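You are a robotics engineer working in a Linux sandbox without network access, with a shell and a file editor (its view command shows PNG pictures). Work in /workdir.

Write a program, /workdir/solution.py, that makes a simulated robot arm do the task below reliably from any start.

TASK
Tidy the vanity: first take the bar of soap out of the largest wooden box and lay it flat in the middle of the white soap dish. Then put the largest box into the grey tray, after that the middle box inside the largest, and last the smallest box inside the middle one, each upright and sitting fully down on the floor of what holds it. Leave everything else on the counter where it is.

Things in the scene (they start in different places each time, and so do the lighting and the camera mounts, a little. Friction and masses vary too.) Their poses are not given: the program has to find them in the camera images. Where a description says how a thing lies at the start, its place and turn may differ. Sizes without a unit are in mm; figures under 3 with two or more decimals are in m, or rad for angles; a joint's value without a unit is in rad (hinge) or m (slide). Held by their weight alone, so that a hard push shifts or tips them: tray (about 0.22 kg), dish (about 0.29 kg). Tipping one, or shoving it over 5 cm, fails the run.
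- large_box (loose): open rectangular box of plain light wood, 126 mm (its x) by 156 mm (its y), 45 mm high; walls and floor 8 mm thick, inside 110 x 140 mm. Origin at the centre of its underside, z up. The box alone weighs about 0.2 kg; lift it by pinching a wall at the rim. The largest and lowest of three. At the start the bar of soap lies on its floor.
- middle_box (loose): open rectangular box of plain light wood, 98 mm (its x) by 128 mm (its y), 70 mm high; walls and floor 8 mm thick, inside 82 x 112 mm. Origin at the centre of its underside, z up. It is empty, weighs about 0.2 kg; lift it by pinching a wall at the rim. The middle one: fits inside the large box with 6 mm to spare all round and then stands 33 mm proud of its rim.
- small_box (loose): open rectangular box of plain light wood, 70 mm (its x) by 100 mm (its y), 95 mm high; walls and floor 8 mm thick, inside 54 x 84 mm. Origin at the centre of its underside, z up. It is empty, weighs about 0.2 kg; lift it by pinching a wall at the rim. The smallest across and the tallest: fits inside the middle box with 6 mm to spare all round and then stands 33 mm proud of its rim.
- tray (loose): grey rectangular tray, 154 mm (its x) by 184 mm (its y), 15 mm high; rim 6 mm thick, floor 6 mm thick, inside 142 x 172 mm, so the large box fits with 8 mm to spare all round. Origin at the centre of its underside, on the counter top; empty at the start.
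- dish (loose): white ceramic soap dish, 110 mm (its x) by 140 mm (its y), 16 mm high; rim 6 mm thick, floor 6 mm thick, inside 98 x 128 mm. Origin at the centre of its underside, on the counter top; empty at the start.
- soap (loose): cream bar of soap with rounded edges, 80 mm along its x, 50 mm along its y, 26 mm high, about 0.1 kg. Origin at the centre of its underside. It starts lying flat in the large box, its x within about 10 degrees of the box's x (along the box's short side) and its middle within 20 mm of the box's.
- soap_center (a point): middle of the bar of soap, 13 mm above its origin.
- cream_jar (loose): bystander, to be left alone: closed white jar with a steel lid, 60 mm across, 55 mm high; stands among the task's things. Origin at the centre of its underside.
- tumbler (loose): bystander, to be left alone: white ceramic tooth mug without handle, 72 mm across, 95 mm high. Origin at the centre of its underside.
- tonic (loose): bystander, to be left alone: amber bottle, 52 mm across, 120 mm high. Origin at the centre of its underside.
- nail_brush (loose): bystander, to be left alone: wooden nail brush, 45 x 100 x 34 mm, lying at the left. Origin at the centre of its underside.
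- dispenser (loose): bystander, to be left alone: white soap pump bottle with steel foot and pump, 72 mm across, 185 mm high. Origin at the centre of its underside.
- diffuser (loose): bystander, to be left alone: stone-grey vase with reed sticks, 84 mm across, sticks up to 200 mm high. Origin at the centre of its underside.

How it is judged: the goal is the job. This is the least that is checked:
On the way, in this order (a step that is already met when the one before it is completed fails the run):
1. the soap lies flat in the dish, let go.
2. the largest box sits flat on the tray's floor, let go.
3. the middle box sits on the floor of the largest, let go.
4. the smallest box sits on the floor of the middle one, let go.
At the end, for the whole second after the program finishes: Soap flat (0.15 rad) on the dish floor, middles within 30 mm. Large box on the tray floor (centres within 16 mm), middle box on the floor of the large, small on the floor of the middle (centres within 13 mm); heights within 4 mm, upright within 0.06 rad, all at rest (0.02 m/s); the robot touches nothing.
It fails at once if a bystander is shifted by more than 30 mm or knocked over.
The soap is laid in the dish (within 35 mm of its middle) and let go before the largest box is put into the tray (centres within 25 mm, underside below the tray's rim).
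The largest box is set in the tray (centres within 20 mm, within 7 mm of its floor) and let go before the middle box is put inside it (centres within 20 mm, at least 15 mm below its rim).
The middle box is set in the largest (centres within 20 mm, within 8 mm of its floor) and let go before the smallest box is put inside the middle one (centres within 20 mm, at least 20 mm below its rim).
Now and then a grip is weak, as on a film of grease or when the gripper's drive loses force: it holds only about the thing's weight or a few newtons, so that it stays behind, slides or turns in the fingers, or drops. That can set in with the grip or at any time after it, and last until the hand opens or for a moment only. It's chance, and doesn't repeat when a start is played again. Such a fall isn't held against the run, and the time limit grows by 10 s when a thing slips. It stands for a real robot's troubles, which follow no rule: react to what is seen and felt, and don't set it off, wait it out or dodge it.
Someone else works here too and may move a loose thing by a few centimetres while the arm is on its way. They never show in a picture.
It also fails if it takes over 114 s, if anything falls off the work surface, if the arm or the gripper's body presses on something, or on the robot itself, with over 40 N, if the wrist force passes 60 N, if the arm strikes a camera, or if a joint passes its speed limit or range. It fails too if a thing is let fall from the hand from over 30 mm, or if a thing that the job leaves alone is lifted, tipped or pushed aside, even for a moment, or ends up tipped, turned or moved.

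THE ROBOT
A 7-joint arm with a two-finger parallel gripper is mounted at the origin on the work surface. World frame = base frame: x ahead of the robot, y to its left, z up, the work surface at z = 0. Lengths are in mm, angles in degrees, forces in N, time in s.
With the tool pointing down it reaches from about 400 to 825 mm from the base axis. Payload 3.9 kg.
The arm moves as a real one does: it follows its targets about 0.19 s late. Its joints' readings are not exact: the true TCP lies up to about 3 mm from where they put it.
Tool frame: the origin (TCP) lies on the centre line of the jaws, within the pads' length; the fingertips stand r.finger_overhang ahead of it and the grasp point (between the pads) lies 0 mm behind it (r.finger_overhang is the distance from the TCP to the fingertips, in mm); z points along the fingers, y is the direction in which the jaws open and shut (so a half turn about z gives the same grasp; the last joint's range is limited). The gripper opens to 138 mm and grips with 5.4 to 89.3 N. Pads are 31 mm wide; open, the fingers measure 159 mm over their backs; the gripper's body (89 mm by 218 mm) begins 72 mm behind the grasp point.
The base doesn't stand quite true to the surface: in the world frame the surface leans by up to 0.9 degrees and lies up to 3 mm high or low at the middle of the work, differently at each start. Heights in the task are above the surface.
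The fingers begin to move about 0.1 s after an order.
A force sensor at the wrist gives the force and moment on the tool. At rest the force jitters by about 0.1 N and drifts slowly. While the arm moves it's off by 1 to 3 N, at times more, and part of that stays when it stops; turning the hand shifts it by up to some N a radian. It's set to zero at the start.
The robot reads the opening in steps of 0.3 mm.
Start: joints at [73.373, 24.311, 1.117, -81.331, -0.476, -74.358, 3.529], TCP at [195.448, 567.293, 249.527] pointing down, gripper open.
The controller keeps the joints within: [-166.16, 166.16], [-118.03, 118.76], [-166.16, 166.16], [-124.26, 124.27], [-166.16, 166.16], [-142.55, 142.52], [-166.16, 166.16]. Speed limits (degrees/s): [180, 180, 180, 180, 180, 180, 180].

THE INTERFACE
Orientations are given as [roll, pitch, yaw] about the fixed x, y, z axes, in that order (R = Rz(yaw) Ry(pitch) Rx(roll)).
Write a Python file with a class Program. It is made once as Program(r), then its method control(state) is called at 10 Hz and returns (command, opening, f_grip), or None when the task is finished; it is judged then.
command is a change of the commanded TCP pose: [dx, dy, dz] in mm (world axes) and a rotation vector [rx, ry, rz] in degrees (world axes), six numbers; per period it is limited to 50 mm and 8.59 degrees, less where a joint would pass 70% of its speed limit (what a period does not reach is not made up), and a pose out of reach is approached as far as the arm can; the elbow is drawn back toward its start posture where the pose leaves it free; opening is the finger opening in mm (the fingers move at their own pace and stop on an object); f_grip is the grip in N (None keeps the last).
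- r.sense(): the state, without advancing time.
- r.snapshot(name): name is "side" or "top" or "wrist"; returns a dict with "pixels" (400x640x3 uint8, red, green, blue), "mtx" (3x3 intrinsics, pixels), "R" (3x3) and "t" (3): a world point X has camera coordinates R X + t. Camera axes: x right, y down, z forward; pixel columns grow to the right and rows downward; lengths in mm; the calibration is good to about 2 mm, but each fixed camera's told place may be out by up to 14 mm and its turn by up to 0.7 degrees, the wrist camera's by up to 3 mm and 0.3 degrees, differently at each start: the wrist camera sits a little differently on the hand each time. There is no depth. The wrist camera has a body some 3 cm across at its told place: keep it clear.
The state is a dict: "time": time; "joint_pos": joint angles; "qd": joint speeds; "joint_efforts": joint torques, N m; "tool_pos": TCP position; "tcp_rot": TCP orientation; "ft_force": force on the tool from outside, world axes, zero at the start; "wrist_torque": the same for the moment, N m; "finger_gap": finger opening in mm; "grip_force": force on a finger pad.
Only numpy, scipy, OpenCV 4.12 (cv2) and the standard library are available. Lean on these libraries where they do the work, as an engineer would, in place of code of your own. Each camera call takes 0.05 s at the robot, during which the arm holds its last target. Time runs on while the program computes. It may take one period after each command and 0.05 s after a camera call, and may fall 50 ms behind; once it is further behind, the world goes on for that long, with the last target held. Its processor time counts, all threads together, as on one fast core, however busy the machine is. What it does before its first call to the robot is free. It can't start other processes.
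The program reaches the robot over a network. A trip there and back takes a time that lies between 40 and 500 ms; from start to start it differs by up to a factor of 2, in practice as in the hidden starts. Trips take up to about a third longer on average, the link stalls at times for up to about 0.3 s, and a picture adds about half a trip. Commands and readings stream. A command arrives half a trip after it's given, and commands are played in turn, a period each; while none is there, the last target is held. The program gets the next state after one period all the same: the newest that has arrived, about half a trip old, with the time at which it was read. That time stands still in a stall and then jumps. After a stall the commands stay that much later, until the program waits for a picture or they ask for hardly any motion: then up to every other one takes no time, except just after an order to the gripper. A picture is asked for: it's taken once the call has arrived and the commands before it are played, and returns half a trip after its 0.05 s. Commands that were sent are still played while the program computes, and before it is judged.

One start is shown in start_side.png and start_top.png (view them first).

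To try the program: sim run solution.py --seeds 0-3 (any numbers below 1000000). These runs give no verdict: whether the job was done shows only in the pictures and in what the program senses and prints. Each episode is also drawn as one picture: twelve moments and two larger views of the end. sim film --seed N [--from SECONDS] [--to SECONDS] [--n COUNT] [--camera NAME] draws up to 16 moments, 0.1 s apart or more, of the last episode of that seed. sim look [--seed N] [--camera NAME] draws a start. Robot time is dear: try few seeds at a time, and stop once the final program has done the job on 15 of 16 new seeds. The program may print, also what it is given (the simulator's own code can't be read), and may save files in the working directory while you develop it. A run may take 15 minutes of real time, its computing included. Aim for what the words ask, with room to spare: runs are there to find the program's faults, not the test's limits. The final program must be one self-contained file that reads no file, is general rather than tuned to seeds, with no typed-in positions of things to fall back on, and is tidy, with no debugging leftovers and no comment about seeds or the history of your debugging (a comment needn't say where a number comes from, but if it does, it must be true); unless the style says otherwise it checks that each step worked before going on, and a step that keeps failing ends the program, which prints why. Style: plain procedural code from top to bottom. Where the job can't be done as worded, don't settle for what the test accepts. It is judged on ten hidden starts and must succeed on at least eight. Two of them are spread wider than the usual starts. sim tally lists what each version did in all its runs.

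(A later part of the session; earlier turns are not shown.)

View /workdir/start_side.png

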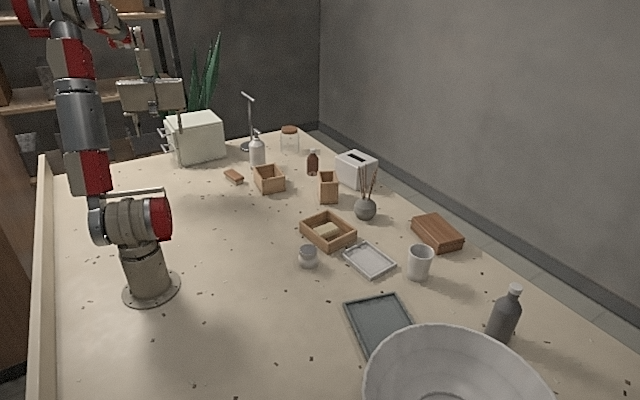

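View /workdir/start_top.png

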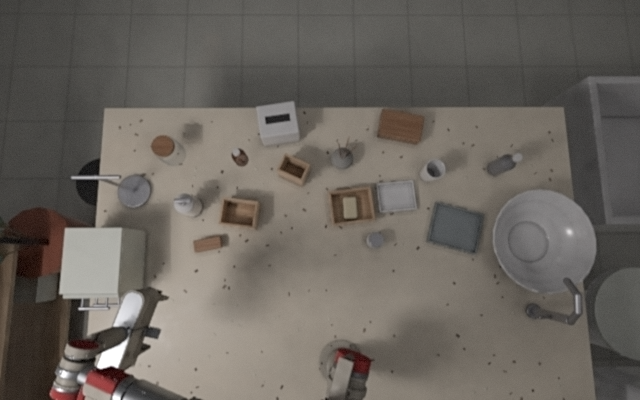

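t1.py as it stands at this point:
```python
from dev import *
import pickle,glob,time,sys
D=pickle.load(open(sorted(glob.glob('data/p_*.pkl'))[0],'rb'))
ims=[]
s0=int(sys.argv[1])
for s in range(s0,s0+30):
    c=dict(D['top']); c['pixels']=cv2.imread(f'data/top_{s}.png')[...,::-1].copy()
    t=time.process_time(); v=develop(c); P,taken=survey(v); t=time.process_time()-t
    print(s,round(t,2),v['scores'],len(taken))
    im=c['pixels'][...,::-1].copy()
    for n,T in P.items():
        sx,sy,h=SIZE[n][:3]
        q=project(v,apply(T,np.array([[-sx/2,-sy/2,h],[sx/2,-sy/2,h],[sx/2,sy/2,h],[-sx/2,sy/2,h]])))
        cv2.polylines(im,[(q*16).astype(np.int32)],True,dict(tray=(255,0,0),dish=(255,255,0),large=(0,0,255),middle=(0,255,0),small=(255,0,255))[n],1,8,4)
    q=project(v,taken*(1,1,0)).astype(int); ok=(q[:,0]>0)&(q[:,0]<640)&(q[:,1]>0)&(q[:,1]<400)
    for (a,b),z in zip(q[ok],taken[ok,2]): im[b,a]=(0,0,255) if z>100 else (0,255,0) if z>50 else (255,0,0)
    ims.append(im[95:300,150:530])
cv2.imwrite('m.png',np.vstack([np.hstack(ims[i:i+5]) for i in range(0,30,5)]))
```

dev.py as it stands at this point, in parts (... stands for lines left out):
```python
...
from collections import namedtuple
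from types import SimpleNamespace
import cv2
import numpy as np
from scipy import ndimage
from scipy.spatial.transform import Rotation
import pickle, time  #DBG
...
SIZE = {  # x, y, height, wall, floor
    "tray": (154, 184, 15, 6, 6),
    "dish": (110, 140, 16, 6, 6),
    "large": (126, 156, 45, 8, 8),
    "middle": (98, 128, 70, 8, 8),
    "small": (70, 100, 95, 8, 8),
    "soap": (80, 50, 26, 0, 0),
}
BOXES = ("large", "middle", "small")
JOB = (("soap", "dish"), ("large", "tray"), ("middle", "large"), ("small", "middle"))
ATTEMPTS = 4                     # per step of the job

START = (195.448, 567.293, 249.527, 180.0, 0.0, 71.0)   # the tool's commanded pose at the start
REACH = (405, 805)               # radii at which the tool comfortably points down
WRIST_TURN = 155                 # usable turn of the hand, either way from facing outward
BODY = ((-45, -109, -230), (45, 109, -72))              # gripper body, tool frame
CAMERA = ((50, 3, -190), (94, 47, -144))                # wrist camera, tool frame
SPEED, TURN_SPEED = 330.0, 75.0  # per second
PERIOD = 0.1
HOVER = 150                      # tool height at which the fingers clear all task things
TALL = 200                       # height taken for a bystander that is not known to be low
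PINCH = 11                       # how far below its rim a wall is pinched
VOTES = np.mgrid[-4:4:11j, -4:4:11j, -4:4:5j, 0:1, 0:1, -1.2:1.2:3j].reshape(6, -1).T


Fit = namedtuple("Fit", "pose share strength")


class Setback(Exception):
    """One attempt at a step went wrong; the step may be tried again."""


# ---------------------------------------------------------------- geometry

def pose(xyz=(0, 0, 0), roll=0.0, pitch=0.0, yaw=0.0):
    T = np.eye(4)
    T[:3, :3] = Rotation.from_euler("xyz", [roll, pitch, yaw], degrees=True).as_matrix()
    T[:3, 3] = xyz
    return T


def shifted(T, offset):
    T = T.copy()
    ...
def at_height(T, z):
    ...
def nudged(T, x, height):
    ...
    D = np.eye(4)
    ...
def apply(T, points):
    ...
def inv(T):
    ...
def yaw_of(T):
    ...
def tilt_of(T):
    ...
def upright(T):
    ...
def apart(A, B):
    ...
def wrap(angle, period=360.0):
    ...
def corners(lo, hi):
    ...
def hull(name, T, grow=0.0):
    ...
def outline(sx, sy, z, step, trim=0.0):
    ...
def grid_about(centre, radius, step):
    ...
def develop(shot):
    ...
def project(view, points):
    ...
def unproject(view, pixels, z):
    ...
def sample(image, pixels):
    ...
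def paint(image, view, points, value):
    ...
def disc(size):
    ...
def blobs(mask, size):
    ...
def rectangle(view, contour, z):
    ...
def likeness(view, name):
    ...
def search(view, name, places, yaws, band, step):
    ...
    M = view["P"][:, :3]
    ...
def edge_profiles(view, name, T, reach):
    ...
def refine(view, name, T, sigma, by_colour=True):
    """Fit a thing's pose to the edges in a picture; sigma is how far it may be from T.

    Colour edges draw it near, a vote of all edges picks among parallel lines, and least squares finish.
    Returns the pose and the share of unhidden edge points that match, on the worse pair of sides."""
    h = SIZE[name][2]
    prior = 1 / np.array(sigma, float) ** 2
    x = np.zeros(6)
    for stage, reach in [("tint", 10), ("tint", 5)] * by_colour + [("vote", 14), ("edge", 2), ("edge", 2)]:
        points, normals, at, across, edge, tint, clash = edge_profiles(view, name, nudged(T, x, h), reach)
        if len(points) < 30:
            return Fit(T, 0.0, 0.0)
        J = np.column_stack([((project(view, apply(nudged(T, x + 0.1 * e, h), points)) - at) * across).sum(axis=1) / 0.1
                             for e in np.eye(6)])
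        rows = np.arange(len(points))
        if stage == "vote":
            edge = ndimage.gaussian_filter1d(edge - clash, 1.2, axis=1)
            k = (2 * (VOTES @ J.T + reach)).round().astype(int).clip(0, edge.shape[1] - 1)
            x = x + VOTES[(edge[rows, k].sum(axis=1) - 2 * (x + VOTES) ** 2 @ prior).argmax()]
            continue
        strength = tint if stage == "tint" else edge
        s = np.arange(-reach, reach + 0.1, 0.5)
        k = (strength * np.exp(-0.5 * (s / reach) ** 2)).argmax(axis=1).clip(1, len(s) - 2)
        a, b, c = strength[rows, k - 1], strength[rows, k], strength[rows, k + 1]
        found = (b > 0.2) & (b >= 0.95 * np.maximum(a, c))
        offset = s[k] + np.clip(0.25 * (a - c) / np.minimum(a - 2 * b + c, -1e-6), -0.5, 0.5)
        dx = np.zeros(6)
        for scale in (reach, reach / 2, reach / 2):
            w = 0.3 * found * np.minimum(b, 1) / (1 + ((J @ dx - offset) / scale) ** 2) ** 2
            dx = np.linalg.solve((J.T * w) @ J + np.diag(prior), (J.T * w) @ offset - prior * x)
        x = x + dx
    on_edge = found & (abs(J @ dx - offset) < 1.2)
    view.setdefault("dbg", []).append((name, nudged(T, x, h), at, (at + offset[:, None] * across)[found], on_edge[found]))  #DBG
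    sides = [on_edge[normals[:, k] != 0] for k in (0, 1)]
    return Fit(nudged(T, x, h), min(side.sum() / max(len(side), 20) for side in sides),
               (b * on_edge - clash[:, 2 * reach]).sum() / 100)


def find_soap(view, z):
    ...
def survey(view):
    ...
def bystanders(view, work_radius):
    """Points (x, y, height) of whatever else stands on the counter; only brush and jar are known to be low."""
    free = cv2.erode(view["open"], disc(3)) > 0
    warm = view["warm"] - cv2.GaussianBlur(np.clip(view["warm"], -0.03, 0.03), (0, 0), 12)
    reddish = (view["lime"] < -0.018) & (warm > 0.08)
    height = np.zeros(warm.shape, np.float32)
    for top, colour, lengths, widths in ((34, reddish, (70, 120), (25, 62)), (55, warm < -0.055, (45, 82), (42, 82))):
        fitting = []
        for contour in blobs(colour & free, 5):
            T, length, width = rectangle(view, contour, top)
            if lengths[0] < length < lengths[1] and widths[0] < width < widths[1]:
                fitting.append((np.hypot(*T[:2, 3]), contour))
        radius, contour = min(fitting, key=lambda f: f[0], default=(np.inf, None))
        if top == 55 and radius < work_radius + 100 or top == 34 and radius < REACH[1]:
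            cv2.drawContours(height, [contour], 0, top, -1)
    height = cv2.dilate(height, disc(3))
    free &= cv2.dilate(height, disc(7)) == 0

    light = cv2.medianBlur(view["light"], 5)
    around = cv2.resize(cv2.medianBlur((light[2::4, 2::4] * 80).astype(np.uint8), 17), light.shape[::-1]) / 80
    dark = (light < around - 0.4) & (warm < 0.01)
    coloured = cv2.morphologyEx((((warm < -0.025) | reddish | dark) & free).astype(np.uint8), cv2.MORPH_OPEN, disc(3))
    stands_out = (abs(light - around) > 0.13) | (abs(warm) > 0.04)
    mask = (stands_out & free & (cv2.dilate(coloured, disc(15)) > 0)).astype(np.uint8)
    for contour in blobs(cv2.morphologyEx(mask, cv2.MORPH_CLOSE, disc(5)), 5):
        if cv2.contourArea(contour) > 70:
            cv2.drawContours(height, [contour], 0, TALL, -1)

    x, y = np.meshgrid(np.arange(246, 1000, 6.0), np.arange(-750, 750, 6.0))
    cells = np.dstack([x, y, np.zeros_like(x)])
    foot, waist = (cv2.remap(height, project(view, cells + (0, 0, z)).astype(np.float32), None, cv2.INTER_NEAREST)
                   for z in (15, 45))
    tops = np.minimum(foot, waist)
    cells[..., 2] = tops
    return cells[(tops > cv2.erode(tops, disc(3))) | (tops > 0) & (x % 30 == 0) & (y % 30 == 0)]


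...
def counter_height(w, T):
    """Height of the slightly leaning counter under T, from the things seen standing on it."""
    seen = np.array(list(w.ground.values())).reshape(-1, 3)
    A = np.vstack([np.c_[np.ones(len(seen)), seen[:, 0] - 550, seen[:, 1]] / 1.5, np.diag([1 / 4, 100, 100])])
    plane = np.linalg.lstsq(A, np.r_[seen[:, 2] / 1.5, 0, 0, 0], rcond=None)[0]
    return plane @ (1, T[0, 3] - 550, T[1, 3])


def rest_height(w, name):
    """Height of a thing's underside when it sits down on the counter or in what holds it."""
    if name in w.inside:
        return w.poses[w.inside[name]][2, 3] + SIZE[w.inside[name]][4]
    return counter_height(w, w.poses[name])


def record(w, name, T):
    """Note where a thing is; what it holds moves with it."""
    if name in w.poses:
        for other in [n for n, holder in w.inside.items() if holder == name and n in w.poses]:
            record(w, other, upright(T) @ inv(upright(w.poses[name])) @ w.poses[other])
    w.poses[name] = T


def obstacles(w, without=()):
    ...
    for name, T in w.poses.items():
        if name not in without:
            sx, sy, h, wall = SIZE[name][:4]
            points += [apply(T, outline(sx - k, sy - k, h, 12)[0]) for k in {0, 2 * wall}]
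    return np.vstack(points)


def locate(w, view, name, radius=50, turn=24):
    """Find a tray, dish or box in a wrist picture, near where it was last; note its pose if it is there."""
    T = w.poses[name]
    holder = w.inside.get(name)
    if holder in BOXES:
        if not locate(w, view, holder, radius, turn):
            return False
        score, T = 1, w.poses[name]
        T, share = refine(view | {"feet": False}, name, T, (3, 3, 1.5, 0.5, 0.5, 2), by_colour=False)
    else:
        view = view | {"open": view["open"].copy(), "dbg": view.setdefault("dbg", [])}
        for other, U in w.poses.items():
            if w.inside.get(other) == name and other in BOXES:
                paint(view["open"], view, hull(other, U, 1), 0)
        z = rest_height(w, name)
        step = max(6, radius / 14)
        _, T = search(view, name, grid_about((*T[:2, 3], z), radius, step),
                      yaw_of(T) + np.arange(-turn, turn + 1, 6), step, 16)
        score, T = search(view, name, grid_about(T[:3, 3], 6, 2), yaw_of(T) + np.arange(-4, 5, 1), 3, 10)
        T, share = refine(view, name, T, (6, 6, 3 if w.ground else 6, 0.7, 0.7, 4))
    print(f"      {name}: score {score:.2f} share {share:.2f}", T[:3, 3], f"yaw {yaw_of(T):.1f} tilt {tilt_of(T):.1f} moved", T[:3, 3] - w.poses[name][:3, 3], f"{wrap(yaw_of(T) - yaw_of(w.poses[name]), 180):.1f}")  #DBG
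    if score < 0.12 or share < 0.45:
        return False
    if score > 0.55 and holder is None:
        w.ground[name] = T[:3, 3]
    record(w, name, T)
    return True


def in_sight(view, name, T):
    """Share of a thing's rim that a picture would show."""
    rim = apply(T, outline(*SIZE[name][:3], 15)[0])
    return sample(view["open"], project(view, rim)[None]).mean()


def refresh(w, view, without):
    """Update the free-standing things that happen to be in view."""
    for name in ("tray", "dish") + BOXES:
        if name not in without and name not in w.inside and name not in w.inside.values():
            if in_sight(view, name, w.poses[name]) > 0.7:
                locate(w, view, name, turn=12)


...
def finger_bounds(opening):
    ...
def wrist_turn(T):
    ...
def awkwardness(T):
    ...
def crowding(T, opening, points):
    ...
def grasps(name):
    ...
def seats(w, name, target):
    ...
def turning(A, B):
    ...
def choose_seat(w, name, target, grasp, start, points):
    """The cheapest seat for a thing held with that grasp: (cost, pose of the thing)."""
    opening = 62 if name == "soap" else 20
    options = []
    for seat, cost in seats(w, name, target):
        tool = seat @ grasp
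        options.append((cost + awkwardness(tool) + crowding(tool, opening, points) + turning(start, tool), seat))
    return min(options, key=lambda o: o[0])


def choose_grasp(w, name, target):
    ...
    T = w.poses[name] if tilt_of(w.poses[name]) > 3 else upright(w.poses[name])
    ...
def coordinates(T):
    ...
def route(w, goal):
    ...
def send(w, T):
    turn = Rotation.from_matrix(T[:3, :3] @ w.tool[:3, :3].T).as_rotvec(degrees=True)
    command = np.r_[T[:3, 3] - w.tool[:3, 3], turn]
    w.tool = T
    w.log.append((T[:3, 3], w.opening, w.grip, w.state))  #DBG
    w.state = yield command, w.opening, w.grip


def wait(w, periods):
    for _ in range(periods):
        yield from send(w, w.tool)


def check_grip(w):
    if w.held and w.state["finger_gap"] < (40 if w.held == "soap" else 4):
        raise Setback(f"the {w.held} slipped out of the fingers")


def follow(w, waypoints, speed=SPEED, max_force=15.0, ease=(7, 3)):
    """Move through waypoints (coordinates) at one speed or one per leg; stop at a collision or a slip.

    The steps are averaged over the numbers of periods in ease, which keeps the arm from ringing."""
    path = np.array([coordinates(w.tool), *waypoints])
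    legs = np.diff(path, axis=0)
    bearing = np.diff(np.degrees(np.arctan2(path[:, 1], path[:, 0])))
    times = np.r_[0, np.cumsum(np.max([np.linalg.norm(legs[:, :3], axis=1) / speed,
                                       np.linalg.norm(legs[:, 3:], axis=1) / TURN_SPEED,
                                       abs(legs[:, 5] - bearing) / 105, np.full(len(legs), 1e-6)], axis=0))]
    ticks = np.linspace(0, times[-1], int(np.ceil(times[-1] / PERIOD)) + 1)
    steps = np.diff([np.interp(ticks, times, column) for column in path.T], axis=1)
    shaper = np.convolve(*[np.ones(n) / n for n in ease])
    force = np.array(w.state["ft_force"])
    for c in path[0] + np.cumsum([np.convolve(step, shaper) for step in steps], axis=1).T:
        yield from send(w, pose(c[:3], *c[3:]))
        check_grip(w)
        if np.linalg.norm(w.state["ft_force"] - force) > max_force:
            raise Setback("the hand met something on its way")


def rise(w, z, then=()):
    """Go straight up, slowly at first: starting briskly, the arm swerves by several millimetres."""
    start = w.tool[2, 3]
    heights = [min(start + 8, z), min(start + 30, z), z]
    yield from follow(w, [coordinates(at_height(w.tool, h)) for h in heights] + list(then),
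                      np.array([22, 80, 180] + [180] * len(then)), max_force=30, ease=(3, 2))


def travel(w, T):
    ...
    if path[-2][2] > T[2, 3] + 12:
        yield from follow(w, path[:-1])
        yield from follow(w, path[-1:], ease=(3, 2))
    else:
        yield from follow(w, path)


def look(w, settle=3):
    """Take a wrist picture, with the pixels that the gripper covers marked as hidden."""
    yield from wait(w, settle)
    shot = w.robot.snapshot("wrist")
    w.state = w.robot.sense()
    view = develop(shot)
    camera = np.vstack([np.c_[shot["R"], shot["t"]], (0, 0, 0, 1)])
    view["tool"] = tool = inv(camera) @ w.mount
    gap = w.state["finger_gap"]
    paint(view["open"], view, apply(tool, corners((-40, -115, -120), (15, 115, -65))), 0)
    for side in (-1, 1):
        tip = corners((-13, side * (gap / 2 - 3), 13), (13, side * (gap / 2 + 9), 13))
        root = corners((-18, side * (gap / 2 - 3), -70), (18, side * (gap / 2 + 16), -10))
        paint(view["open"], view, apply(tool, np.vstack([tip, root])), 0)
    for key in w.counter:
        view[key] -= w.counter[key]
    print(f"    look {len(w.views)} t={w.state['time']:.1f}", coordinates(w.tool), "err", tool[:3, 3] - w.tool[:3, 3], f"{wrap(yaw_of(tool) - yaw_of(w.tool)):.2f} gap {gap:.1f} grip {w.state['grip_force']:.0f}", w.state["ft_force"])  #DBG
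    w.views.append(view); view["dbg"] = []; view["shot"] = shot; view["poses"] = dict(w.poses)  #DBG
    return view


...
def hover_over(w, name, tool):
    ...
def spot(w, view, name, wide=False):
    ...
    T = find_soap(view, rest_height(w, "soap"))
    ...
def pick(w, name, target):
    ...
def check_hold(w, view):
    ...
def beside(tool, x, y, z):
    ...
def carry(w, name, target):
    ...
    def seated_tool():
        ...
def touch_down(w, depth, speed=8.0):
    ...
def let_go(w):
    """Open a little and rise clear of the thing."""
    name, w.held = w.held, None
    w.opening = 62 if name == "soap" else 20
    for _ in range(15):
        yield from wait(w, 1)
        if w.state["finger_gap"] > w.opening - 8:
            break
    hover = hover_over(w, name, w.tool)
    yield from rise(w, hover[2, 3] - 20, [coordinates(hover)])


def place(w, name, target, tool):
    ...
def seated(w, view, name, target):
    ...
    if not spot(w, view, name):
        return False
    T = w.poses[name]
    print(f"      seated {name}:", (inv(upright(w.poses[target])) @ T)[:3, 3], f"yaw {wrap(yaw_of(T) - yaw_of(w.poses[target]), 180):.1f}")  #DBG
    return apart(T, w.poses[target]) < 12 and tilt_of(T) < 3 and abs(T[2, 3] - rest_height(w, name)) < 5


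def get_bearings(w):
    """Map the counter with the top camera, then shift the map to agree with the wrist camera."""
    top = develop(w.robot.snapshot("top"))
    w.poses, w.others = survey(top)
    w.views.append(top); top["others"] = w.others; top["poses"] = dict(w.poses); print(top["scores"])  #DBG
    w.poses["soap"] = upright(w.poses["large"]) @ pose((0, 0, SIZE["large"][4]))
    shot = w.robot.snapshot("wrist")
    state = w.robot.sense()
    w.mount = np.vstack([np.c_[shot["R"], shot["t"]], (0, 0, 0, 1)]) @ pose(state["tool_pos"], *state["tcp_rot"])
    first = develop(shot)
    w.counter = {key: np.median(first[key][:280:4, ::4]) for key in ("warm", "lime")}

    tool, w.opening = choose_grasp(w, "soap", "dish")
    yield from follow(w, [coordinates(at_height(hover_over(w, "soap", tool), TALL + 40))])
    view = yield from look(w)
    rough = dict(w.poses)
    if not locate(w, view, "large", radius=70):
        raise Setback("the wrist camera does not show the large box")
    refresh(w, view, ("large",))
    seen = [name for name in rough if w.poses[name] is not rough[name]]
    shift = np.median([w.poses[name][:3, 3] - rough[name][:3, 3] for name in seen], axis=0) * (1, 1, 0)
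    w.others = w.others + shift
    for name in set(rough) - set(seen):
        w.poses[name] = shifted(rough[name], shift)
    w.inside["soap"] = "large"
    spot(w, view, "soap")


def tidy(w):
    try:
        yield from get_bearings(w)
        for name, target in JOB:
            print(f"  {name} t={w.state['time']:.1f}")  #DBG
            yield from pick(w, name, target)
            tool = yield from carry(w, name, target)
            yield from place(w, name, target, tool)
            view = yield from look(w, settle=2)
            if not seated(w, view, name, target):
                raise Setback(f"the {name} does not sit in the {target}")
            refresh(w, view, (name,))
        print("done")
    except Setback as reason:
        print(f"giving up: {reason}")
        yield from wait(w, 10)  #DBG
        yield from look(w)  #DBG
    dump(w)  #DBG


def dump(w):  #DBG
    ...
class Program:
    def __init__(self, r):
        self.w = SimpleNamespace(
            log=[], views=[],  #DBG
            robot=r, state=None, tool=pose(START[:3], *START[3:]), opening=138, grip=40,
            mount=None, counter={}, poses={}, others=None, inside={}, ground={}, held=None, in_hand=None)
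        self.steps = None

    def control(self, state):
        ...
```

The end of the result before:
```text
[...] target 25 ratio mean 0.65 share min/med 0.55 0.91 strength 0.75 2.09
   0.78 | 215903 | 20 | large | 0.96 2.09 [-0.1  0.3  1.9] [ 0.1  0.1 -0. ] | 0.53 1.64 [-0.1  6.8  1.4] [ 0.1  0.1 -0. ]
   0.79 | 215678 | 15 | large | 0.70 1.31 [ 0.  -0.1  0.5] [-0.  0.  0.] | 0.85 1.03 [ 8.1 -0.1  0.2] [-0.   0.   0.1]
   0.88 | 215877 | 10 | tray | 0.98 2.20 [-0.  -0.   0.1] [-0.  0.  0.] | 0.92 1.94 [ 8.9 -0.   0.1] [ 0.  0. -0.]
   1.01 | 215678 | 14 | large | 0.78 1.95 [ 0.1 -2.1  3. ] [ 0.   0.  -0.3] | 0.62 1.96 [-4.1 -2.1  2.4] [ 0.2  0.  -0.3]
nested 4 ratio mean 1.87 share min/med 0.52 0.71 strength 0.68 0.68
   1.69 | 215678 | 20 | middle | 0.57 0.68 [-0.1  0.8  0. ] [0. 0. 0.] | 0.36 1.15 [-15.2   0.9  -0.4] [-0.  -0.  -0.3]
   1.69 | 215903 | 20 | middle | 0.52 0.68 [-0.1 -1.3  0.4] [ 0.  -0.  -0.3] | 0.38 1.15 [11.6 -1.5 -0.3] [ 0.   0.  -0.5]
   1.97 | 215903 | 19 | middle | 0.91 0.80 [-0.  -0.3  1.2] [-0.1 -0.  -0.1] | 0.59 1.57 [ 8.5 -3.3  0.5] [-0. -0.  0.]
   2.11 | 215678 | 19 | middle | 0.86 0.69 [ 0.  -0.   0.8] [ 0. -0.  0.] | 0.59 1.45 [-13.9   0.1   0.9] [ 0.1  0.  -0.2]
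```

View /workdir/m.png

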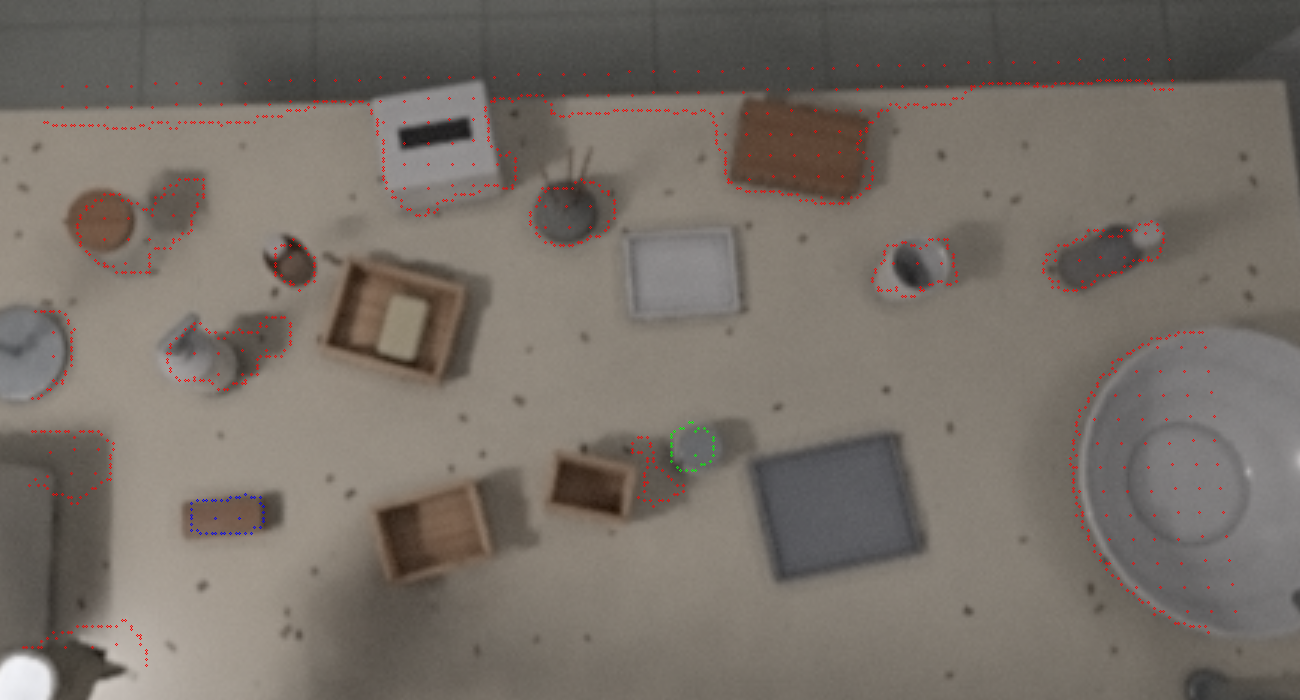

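```bash
cd /workdir; python3 - <<'E'
s=open('dev.py').read()
def rep(a,b):
    global s
    assert s.count(a)>=1,a
    s=s.replace(a,b)
def between(a,b,new):
    global s
    i=s.index(a); j=s.index(b,i); s=s[:i]+new+s[j:]
between("    dark = (light < around - 0.4)","    stands_out =",'''    dark = (light < around - 0.4) & (view["warm"] < 0)      # unlike a shadow, which is warm
    coloured = ((warm < -0.025) | reddish | dark) & (cv2.erode(free.astype(np.uint8), disc(7)) > 0)
    coloured = cv2.morphologyEx(coloured.astype(np.uint8), cv2.MORPH_OPEN, disc(3))
    coloured &= cv2.blur(coloured.astype(np.float32), (15, 15)) > 0.09
''')
rep("cv2.dilate(coloured, disc(15))","cv2.dilate(coloured, disc(17))")
rep('''               (b * on_edge - clash''','''               (b * on_edge - clash''')
rep('Fit = namedtuple("Fit", "pose share strength")','Fit = namedtuple("Fit", "pose share strength spill")')
rep("Fit(T, 0.0, 0.0)","Fit(T, 0.0, -np.inf, np.inf)")
rep("clash[:, 2 * reach]).sum() / 100)","clash[:, 2 * reach]).sum() / 100, (clash[:, 2 * reach - 2] > 1).sum())")
rep('''class Setback(Exception):
    """One attempt at a step went wrong; the step may be tried again."""
''','''class Setback(Exception):
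    """One attempt at a step went wrong; the step may be tried again."""


class PoorHold(Setback):
    """The thing is still in the hand, but has to be put down and grasped anew."""
''')
between("def locate(","def in_sight",'''def strongest(fits):
    return max(fits, key=lambda fit: fit.strength if fit.share > 0.4 else fit.strength - 10)


def hiding(view, hulls):
    """A copy of a view in which those solids are hidden too."""
    view = view | {"open": view["open"].copy(), "dbg": view.setdefault("dbg", [])}
    for points in hulls:
        paint(view["open"], view, points, 0)
    return view


def contents(w, name):
    inner = [other for other, holder in w.inside.items() if holder == name]
    return inner + [n for other in inner for n in contents(w, other)]


def locate(w, view, name, radius=50):
    """Find a tray, dish or box in a wrist picture, near where it was last; note its pose if it is there."""
    holder = w.inside.get(name)
    if holder in BOXES and not locate(w, view, holder, radius):
        return False
    view = hiding(view, [hull(other, w.poses[other], 1) for other in contents(w, name) if other in BOXES])
    last = w.poses[name]
    score = 0
    if holder in BOXES:
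        fit = refine(view | {"feet": False}, name, last, (2.5, 2.5, 1.5, 0.4, 0.4, 1.5), by_colour=False)
    else:
        z = last[2, 3] if holder or tilt_of(last) > 3 else counter_height(w, last)
        _, T = search(view, name, grid_about((*last[:2, 3], z), radius, 6), yaw_of(last) + np.arange(-24, 25, 6), 6, 16)
        score, T = search(view, name, grid_about(T[:3, 3], 6, 2), yaw_of(T) + np.arange(-4, 5), 3, 10)
        unmoved = refine(view, name, last, (3, 3, 2.5, 0.5, 0.5, 1.5), by_colour=False)
        fit = strongest([unmoved._replace(strength=unmoved.strength + 0.15),
                         refine(view, name, T, (6, 6, 3 if w.ground else 6, 0.6, 0.6, 4))])
    T = fit.pose  #DBG
    print(f"      {name}: score {score:.2f} share {fit.share:.2f} str {fit.strength:.2f}", T[:3, 3], f"yaw {yaw_of(T):.1f} tilt {tilt_of(T):.1f} moved", T[:3, 3] - w.poses[name][:3, 3], f"{wrap(yaw_of(T) - yaw_of(w.poses[name]), 180):.1f}")  #DBG
    if fit.share < 0.4 or fit.strength < 0.3:
        return False
    if score > 0.55 and not holder and tilt_of(fit.pose) < 2:
        w.ground[name] = fit.pose[:3, 3]
    record(w, name, fit.pose)
    return True


def holder_of(w, name, T):
    """The innermost tray, dish or box within whose walls a thing with that pose lies, or None."""
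    for other in ("small", "middle", "large", "dish", "tray"):
        sx, sy, _, wall, _ = SIZE[other]
        extent = abs(apply(inv(upright(w.poses[other])), hull(name, upright(T)))).max(axis=0)
        if other != name and extent[0] < sx / 2 - wall + 4 and extent[1] < sy / 2 - wall + 4:
            return other
    return None


def rediscover(w, view, name):
    """Find a thing that may lie anywhere near its last place, at any turn, perhaps leaning on something."""
    w.inside.pop(name, None)
    last = w.poses[name]
    z = counter_height(w, last)
    if name == "soap":
        T = find_soap(view, z + 4)
        if T is None:
            return False
        holder = holder_of(w, name, T)
        rims = obstacles(w, (name,))
        under = (abs(apply(inv(T), rims)[:, :2]) < (36, 21)).all(axis=1)
        z = w.poses[holder][2, 3] + SIZE[holder][4] if holder else z + 0.65 * rims[under, 2].max(initial=0)
        T = find_soap(view, z)
        if T is None:
            return False
    else:
        clear = hiding(view, [hull(other, w.poses[other]) for other in BOXES if other != name])
        fits = []
        for seen, height in ((clear, z + 4), (view, z + 14)):
            _, T = search(seen, name, grid_about((*last[:2, 3], height), 190, 9), np.arange(-90, 90, 9), 9, 22)
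            _, T = search(seen, name, grid_about(T[:3, 3], 9, 3), yaw_of(T) + np.arange(-6, 7, 2), 4, 10)
            fits.append(refine(view, name, T, (6, 6, 8, 1, 1, 4)))
            for lean in ((0, 0), (14, 0), (-14, 0), (0, 14), (0, -14)):
                start = nudged(T, np.r_[0, 0, 12 * any(lean), lean, 0], SIZE[name][2] / 2)
                fit = refine(view, name, refine(view, name, start, (10, 10, 15, 8, 8, 6)).pose, (5, 5, 8, 4, 4, 3))
                fits.append(fit._replace(strength=fit.strength * 0.9))
            if strongest(fits).share > 0.75:
                break
        for fit in fits: print("        cand", f"{fit.share:.2f} {fit.strength:.2f}", fit.pose[:3, 3], f"{yaw_of(fit.pose):.1f} {tilt_of(fit.pose):.1f}")  #DBG
        fit = strongest(fits)
        if fit.share < 0.55 or fit.strength < 0.8:
            return False
        T = fit.pose
        holder = holder_of(w, name, T) if tilt_of(T) < 3 else None
    w.poses[name] = T
    if holder:
        w.inside[name] = holder
    print("      rediscovered", T[:3, 3], f"{yaw_of(T):.1f} {tilt_of(T):.1f}", holder)  #DBG
    return True


''')
rep('''        if name not in without and name not in w.inside and name not in w.inside.values():
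            if in_sight(view, name, w.poses[name]) > 0.7:
                locate(w, view, name, turn=12)''','''        if name not in without and name not in w.inside and not contents(w, name):
            if in_sight(view, name, w.poses[name]) > 0.7:
                locate(w, view, name)''')
between("def check_grip","def follow(",'''def gripping(w):
    return w.held is not None and w.state["finger_gap"] > (40 if w.held == "soap" else 4)


def check_grip(w):
    if w.held and not gripping(w):
        raise Setback(f"the {w.held} slipped out of the fingers")


def measured(w):
    return pose(w.state["tool_pos"], *w.state["tcp_rot"])


''')
rep("max_force=15.0, ease=(7, 3)):","max_force=12.0, ease=(7, 3), lifting=False):")
rep('''        check_grip(w)
        if np.linalg.norm(w.state["ft_force"] - force)''','''        check_grip(w)
        if lifting and w.state["grip_force"] < 0.6 * GRIP:
            raise PoorHold(f"the grip on the {w.held} is weak")
        if np.linalg.norm(w.state["ft_force"] - force)''')
rep("def rise(w, z, then=()):","def rise(w, z, then=(), lifting=False):")
rep("max_force=30, ease=(3, 2))","max_force=35, ease=(3, 2), lifting=lifting)")
rep("PINCH = 11 ","GRIP = 60                        # N\nPINCH = 11 ")
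rep("SPEED, TURN_SPEED = 330.0, 75.0","SPEED, TURN_SPEED = 350.0, 80.0")
rep("w.state = yield command, w.opening, w.grip","w.state = yield command, w.opening, GRIP")
rep("w.opening, w.grip, w.state))  #DBG","w.opening, GRIP, w.state))  #DBG")
rep("opening=138, grip=40,","opening=138,")
rep('''    w.views.append(view); view["dbg"]''','''    if settle:
        yield from catch_up(w)
    w.views.append(view); view["dbg"]''')
rep("def look(w,",'''def catch_up(w):
    """If the arm stays away from its commanded pose, that was out of reach: go on from where it is."""
    for _ in range(10):
        if np.linalg.norm(w.state["tool_pos"] - w.tool[:3, 3]) < 3:
            return
        yield from wait(w, 1)
    print("      RESYNC", w.state["tool_pos"] - w.tool[:3, 3])  #DBG
    w.tool = measured(w)


def look(w,''')
between("def spot(","def get_bearings",'''def spot(w, view, name):
    """Update a thing's pose from a wrist picture; False if it is not there."""
    if name != "soap":
        return locate(w, view, name)
    holder = w.inside.get("soap")
    if holder and not locate(w, view, holder):
        return False
    T = find_soap(view, w.poses[holder][2, 3] + SIZE[holder][4] if holder else w.poses["soap"][2, 3])
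    if T is not None:
        record(w, "soap", T)
    return T is not None


def pick(w, name, target):
    """Look at a thing from above until it is where expected, then go down and grasp it."""
    tool, w.opening = choose_grasp(w, name, target)
    for _ in range(4):
        yield from travel(w, hover_over(w, name, tool))
        view = yield from look(w)
        if not spot(w, view, name):
            raise Setback(f"the {name} is not where it was")
        refresh(w, view, (name,))
        planned = tool
        tool, w.opening = choose_grasp(w, name, target)
        if apart(tool, planned) < 35 and abs(wrap(yaw_of(tool) - yaw_of(planned))) < 20:
            break
    else:
        raise Setback(f"the {name} does not stay in one place")

    entry = shifted(tool, (0, 0, 40)) if name == "soap" else tool @ pose((0, 0, -35))
    legs = [at_height(entry, max(w.tool[2, 3] - 25, entry[2, 3])), entry, tool]
    yield from follow(w, [coordinates(T) for T in legs], np.array([120, 160, 55]), max_force=7, ease=(5, 2))
    yield from wait(w, 2)
    w.opening = 0
    width = SIZE[name][3] or SIZE[name][1]
    for _ in range(25):
        yield from wait(w, 1)
        if w.state["grip_force"] > 2 and w.state["finger_gap"] < width + 3 or w.state["finger_gap"] < 2:
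            break
    if abs(w.state["finger_gap"] - width) > 4:
        raise Setback(f"the fingers did not close on the {name}")
    w.held, w.in_hand = name, inv(tool) @ w.poses[name]
    w.inside.pop(name, None)
    yield from wait(w, 1)


def check_hold(w, view, tilt_sigma=0.15):
    """Measure how the held thing sits in the hand, and hide it in the picture."""
    check_grip(w)
    name = w.held
    if name != "soap":
        fit = refine(view, name, view["tool"] @ w.in_hand, (3, 3, 2, tilt_sigma, tilt_sigma, 1), by_colour=False)
        print(f"      held {name}: share {fit.share:.2f} str {fit.strength:.2f} spill {fit.spill}", (inv(view["tool"] @ w.in_hand) @ fit.pose)[:3, 3], f"tilt {tilt_of(fit.pose):.1f}")  #DBG
        if fit.share < 0.45 or fit.spill > 8:
            slips = [pose((0, 0, slide), pitch=turn) for slide, turn in ((0, 0), (7, 0), (14, 0), (4, -10), (4, 10))]
            fit = strongest([fit] + [refine(view, name, view["tool"] @ slip @ w.in_hand, (4, 3, 6, 2, 5, 1.5)) for slip in slips])
            D = inv(view["tool"] @ w.in_hand) @ fit.pose  #DBG
            print(f"      REFIT {name}: share {fit.share:.2f} str {fit.strength:.2f} spill {fit.spill}", D[:3, 3], Rotation.from_matrix(D[:3, :3]).as_rotvec(degrees=True))  #DBG
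        if fit.share < 0.4 or fit.spill > 12:
            raise PoorHold(f"the {name} has turned in the fingers")
        w.in_hand = inv(view["tool"]) @ fit.pose
    paint(view["open"], view, hull(name, view["tool"] @ w.in_hand, 2), 0)


def beside(tool, x, y, z):
    """A tool pose moved level along its own x and y, and up by z."""
    return shifted(tool, pose(roll=180, yaw=yaw_of(tool))[:3, :3] @ (x, y, -z))


def carry(w, name, target):
    """Bring the held thing to just above its seat, lined up by the wrist camera; returns the tool pose there."""
    rim = SIZE[target][2] - SIZE[target][4]
    points = obstacles(w, (name, target, w.inside.get(target), "tray"))
    seat = choose_seat(w, name, target, inv(w.in_hand), w.tool, points)[1]

    def seated_tool():
        return min((s for s, _ in seats(w, name, target)), key=lambda s: abs(wrap(yaw_of(s) - yaw_of(seat)))) @ inv(w.in_hand)

    # Stopping a little to one side lets the camera see more of the target.
    offsets = ((-50, 0), (-25, 0), (0, 0)) if name == "soap" else ((-20, -40), (0, -40), (-20, -15), (0, 0))
    stops = [beside(seated_tool(), x, y, rim + 35) for x, y in offsets]
    cruise = [route(w, stop)[0][2] for stop in stops]
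    k = np.argmin([z + 12 * k + 10 * awkwardness(stops[k]) for k, z in enumerate(cruise)])
    yield from rise(w, max(cruise[k], w.tool[2, 3] + 20), lifting=True)
    check_hold(w, (yield from look(w, settle=0)), tilt_sigma=0.6)
    yield from follow(w, route(w, stops[k])[:-1])
    for _ in range(5):
        view = yield from look(w)
        check_hold(w, view)
        if not locate(w, view, target, radius=60):
            yield from travel(w, beside(seated_tool(), -30, -85, rim + 110))
            continue
        tool = seated_tool()
        if apart(tool, w.tool) < 4 and w.tool[2, 3] < tool[2, 3] + rim + 30:
            return tool
        yield from follow(w, [coordinates(at_height(tool, w.tool[2, 3])), coordinates(shifted(tool, (0, 0, rim + 18)))], 170)
    raise Setback(f"the {name} could not be lined up with the {target}")


def touch_down(w, depth, speed):
    """Creep down by at most depth, until the held thing is felt to land."""
    forces, start = [], w.tool
    for k in range(int(depth / speed / PERIOD) + 4):
        yield from send(w, shifted(start, (0, 0, -min(depth, (k + 1) * speed * PERIOD))))
        check_grip(w)
        forces.append(w.state["ft_force"][2])
        if forces[-1] - np.median(forces[:6]) > 2.5:
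            yield from send(w, at_height(w.tool, max(w.state["tool_pos"][2], w.tool[2, 3])))
            return
    print("      NO TOUCH")  #DBG


def let_go(w):
    """Open a little, rise clear of the thing and look back at it."""
    name, w.held = w.held, None
    w.poses[name] = upright(w.tool @ w.in_hand)
    w.opening = RELEASE[name == "soap"]
    for _ in range(15):
        yield from wait(w, 1)
        if w.state["finger_gap"] > w.opening - 10:
            break
    hover = hover_over(w, name, w.tool)
    yield from rise(w, hover[2, 3] - 20, [coordinates(hover)])
    return (yield from look(w, settle=2))


def place(w, name, target, tool):
    """Lower the held thing into its target, slowly where it passes the rim, feel it land, and let go."""
    rim = SIZE[target][2] - SIZE[target][4]
    legs = [(at_height(tool, w.tool[2, 3] - 3), 15), (shifted(tool, (0, 0, rim + 4)), 50)]
    if rim > 20:
        legs.append((shifted(tool, (0, 0, rim - 6)), 16))
    legs.append((shifted(tool, (0, 0, 7)), 55 if rim > 20 else 16))
    yield from follow(w, [coordinates(T) for T, _ in legs], np.array([v for _, v in legs]), max_force=6, ease=(3, 2))
    yield from touch_down(w, 13, 6)
    print(f"      landed {w.tool[2, 3] - tool[2, 3]:.1f} from expected", w.state["tool_pos"][:2] - tool[:2, 3])  #DBG
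    w.inside[name] = target
    view = yield from let_go(w)
    if not spot(w, view, name) or not seated(w, name, target):
        raise Setback(f"the {name} does not sit in the {target}")
    refresh(w, view, (name,))


def seated(w, name, target):
    """Whether the thing was seen down on the floor of its target, near the middle."""
    T = inv(upright(w.poses[target])) @ w.poses[name]
    print(f"      seated {name}:", T[:3, 3], f"yaw {wrap(yaw_of(T), 180):.1f}")  #DBG
    return (w.inside.get(name) == target and np.hypot(*T[:2, 3]) < 12 and tilt_of(T) < 3
            and abs(T[2, 3] - SIZE[target][4]) < 7)


def put_down(w):
    """Set a poorly held thing back where it came from or, if that is behind, on the nearest free spot."""
    name = w.held
    rest = w.poses[name] @ inv(w.in_hand)
    if apart(rest, w.tool) > 10:
        points = obstacles(w, (name,))
        room = np.hypot(*SIZE[name][:2]) / 2 + 25
        offset = (w.tool @ w.in_hand)[:3, 3]
        spots = []
        for p in grid_about(offset, 300, 25):
            tool = shifted(w.tool, p - offset + (0, 0, counter_height(w, pose(p)) - offset[2]))
            if p[0] > 280 and np.hypot(*(points[:, :2] - p[:2]).T).min() > room:
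                spots.append((np.linalg.norm(p - offset) / 50 + awkwardness(tool) + crowding(tool, 30, points), tool))
        if not spots:
            raise Setback(f"there is no room to put the {name} down")
        rest = min(spots, key=lambda s: s[0])[1]
        yield from follow(w, route(w, at_height(rest, w.tool[2, 3]))[:-1], 200)
    if w.tool[2, 3] > rest[2, 3] + 45:
        yield from follow(w, [coordinates(shifted(rest, (0, 0, 45)))], 70, max_force=6, ease=(3, 2))
    yield from touch_down(w, max(w.tool[2, 3] - rest[2, 3], 0) + 2, 14)
    return (yield from let_go(w))


def recover(w, name, setback):
    """Back off after a setback. A good hold is kept; otherwise the hand is freed and the thing found again."""
    lost_at = measured(w)
    if lost_at[2, 3] > w.tool[2, 3]:
        yield from follow(w, [coordinates(at_height(w.tool, lost_at[2, 3] + 5))], max_force=np.inf, ease=(1, 1), watch=False)
    yield from wait(w, 4)
    if gripping(w):
        if not isinstance(setback, PoorHold):
            return
        if rediscover(w, (yield from put_down(w)), name):
            return
    elif w.held:
        w.poses[name], w.held = upright(lost_at @ w.in_hand), None
        w.poses[name][2, 3] = counter_height(w, lost_at)
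    w.opening = max(w.state["finger_gap"], RELEASE[name == "soap"])
    yield from rise(w, max(TALL + 35, w.tool[2, 3]))
    for x, y in ((-45, -20), (-45, -120), (-140, 60)):
        yield from follow(w, [coordinates(beside(pose((*w.poses[name][:2, 3], w.tool[2, 3]), roll=180, yaw=yaw_of(w.tool)), x, y, 0))])
        view = yield from look(w)
        refresh(w, view, (name,))
        if rediscover(w, view, name):
            return
    raise Setback(f"the {name} is not to be found upright on the counter")


def transfer(w, name, target):
    """Put a thing into its target, trying again after a setback."""
    setback = None
    for _ in range(ATTEMPTS):
        try:
            if setback:
                yield from recover(w, name, setback)
                if not w.held and seated(w, name, target):
                    return
            if not w.held:
                yield from pick(w, name, target)
            tool = yield from carry(w, name, target)
            yield from place(w, name, target, tool)
            return
        except Setback as error:
            setback = error
            print(f"{w.state['time']:.1f} s: {setback}")
    raise Setback(f"{ATTEMPTS} attempts did not get the {name} into the {target}")


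''')
between("            yield from pick(w, name, target)\n            tool = yield from carry(w, name, target)\n            yield from place(w, name, target, tool)\n            view",'        print("done")',"            yield from transfer(w, name, target)\n")
rep("ease=(7, 3), lifting=False):","ease=(7, 3), lifting=False, watch=True):")
rep("        check_grip(w)\n        if lifting","        if watch:\n            check_grip(w)\n        if lifting")
rep('''    opening = 62 if name == "soap" else 20\n    options''','''    opening = RELEASE[name == "soap"]\n    options''')
rep("GRIP = 60 ","RELEASE = (24, 64)               # finger openings that free a wall and the soap\nGRIP = 60 ")
between("def rest_height","def record","")
rep("ATTEMPTS = 4","ATTEMPTS = 5")
open('dev.py','w').write(s)
E
OMP_NUM_THREADS=1 python3 t1.py 1 | tail -1; sim run dev.py --seeds 3,15,23,28 > o.txt; grep -v "grasp cost\|soap blob" o.txt | cut -c1-150
```

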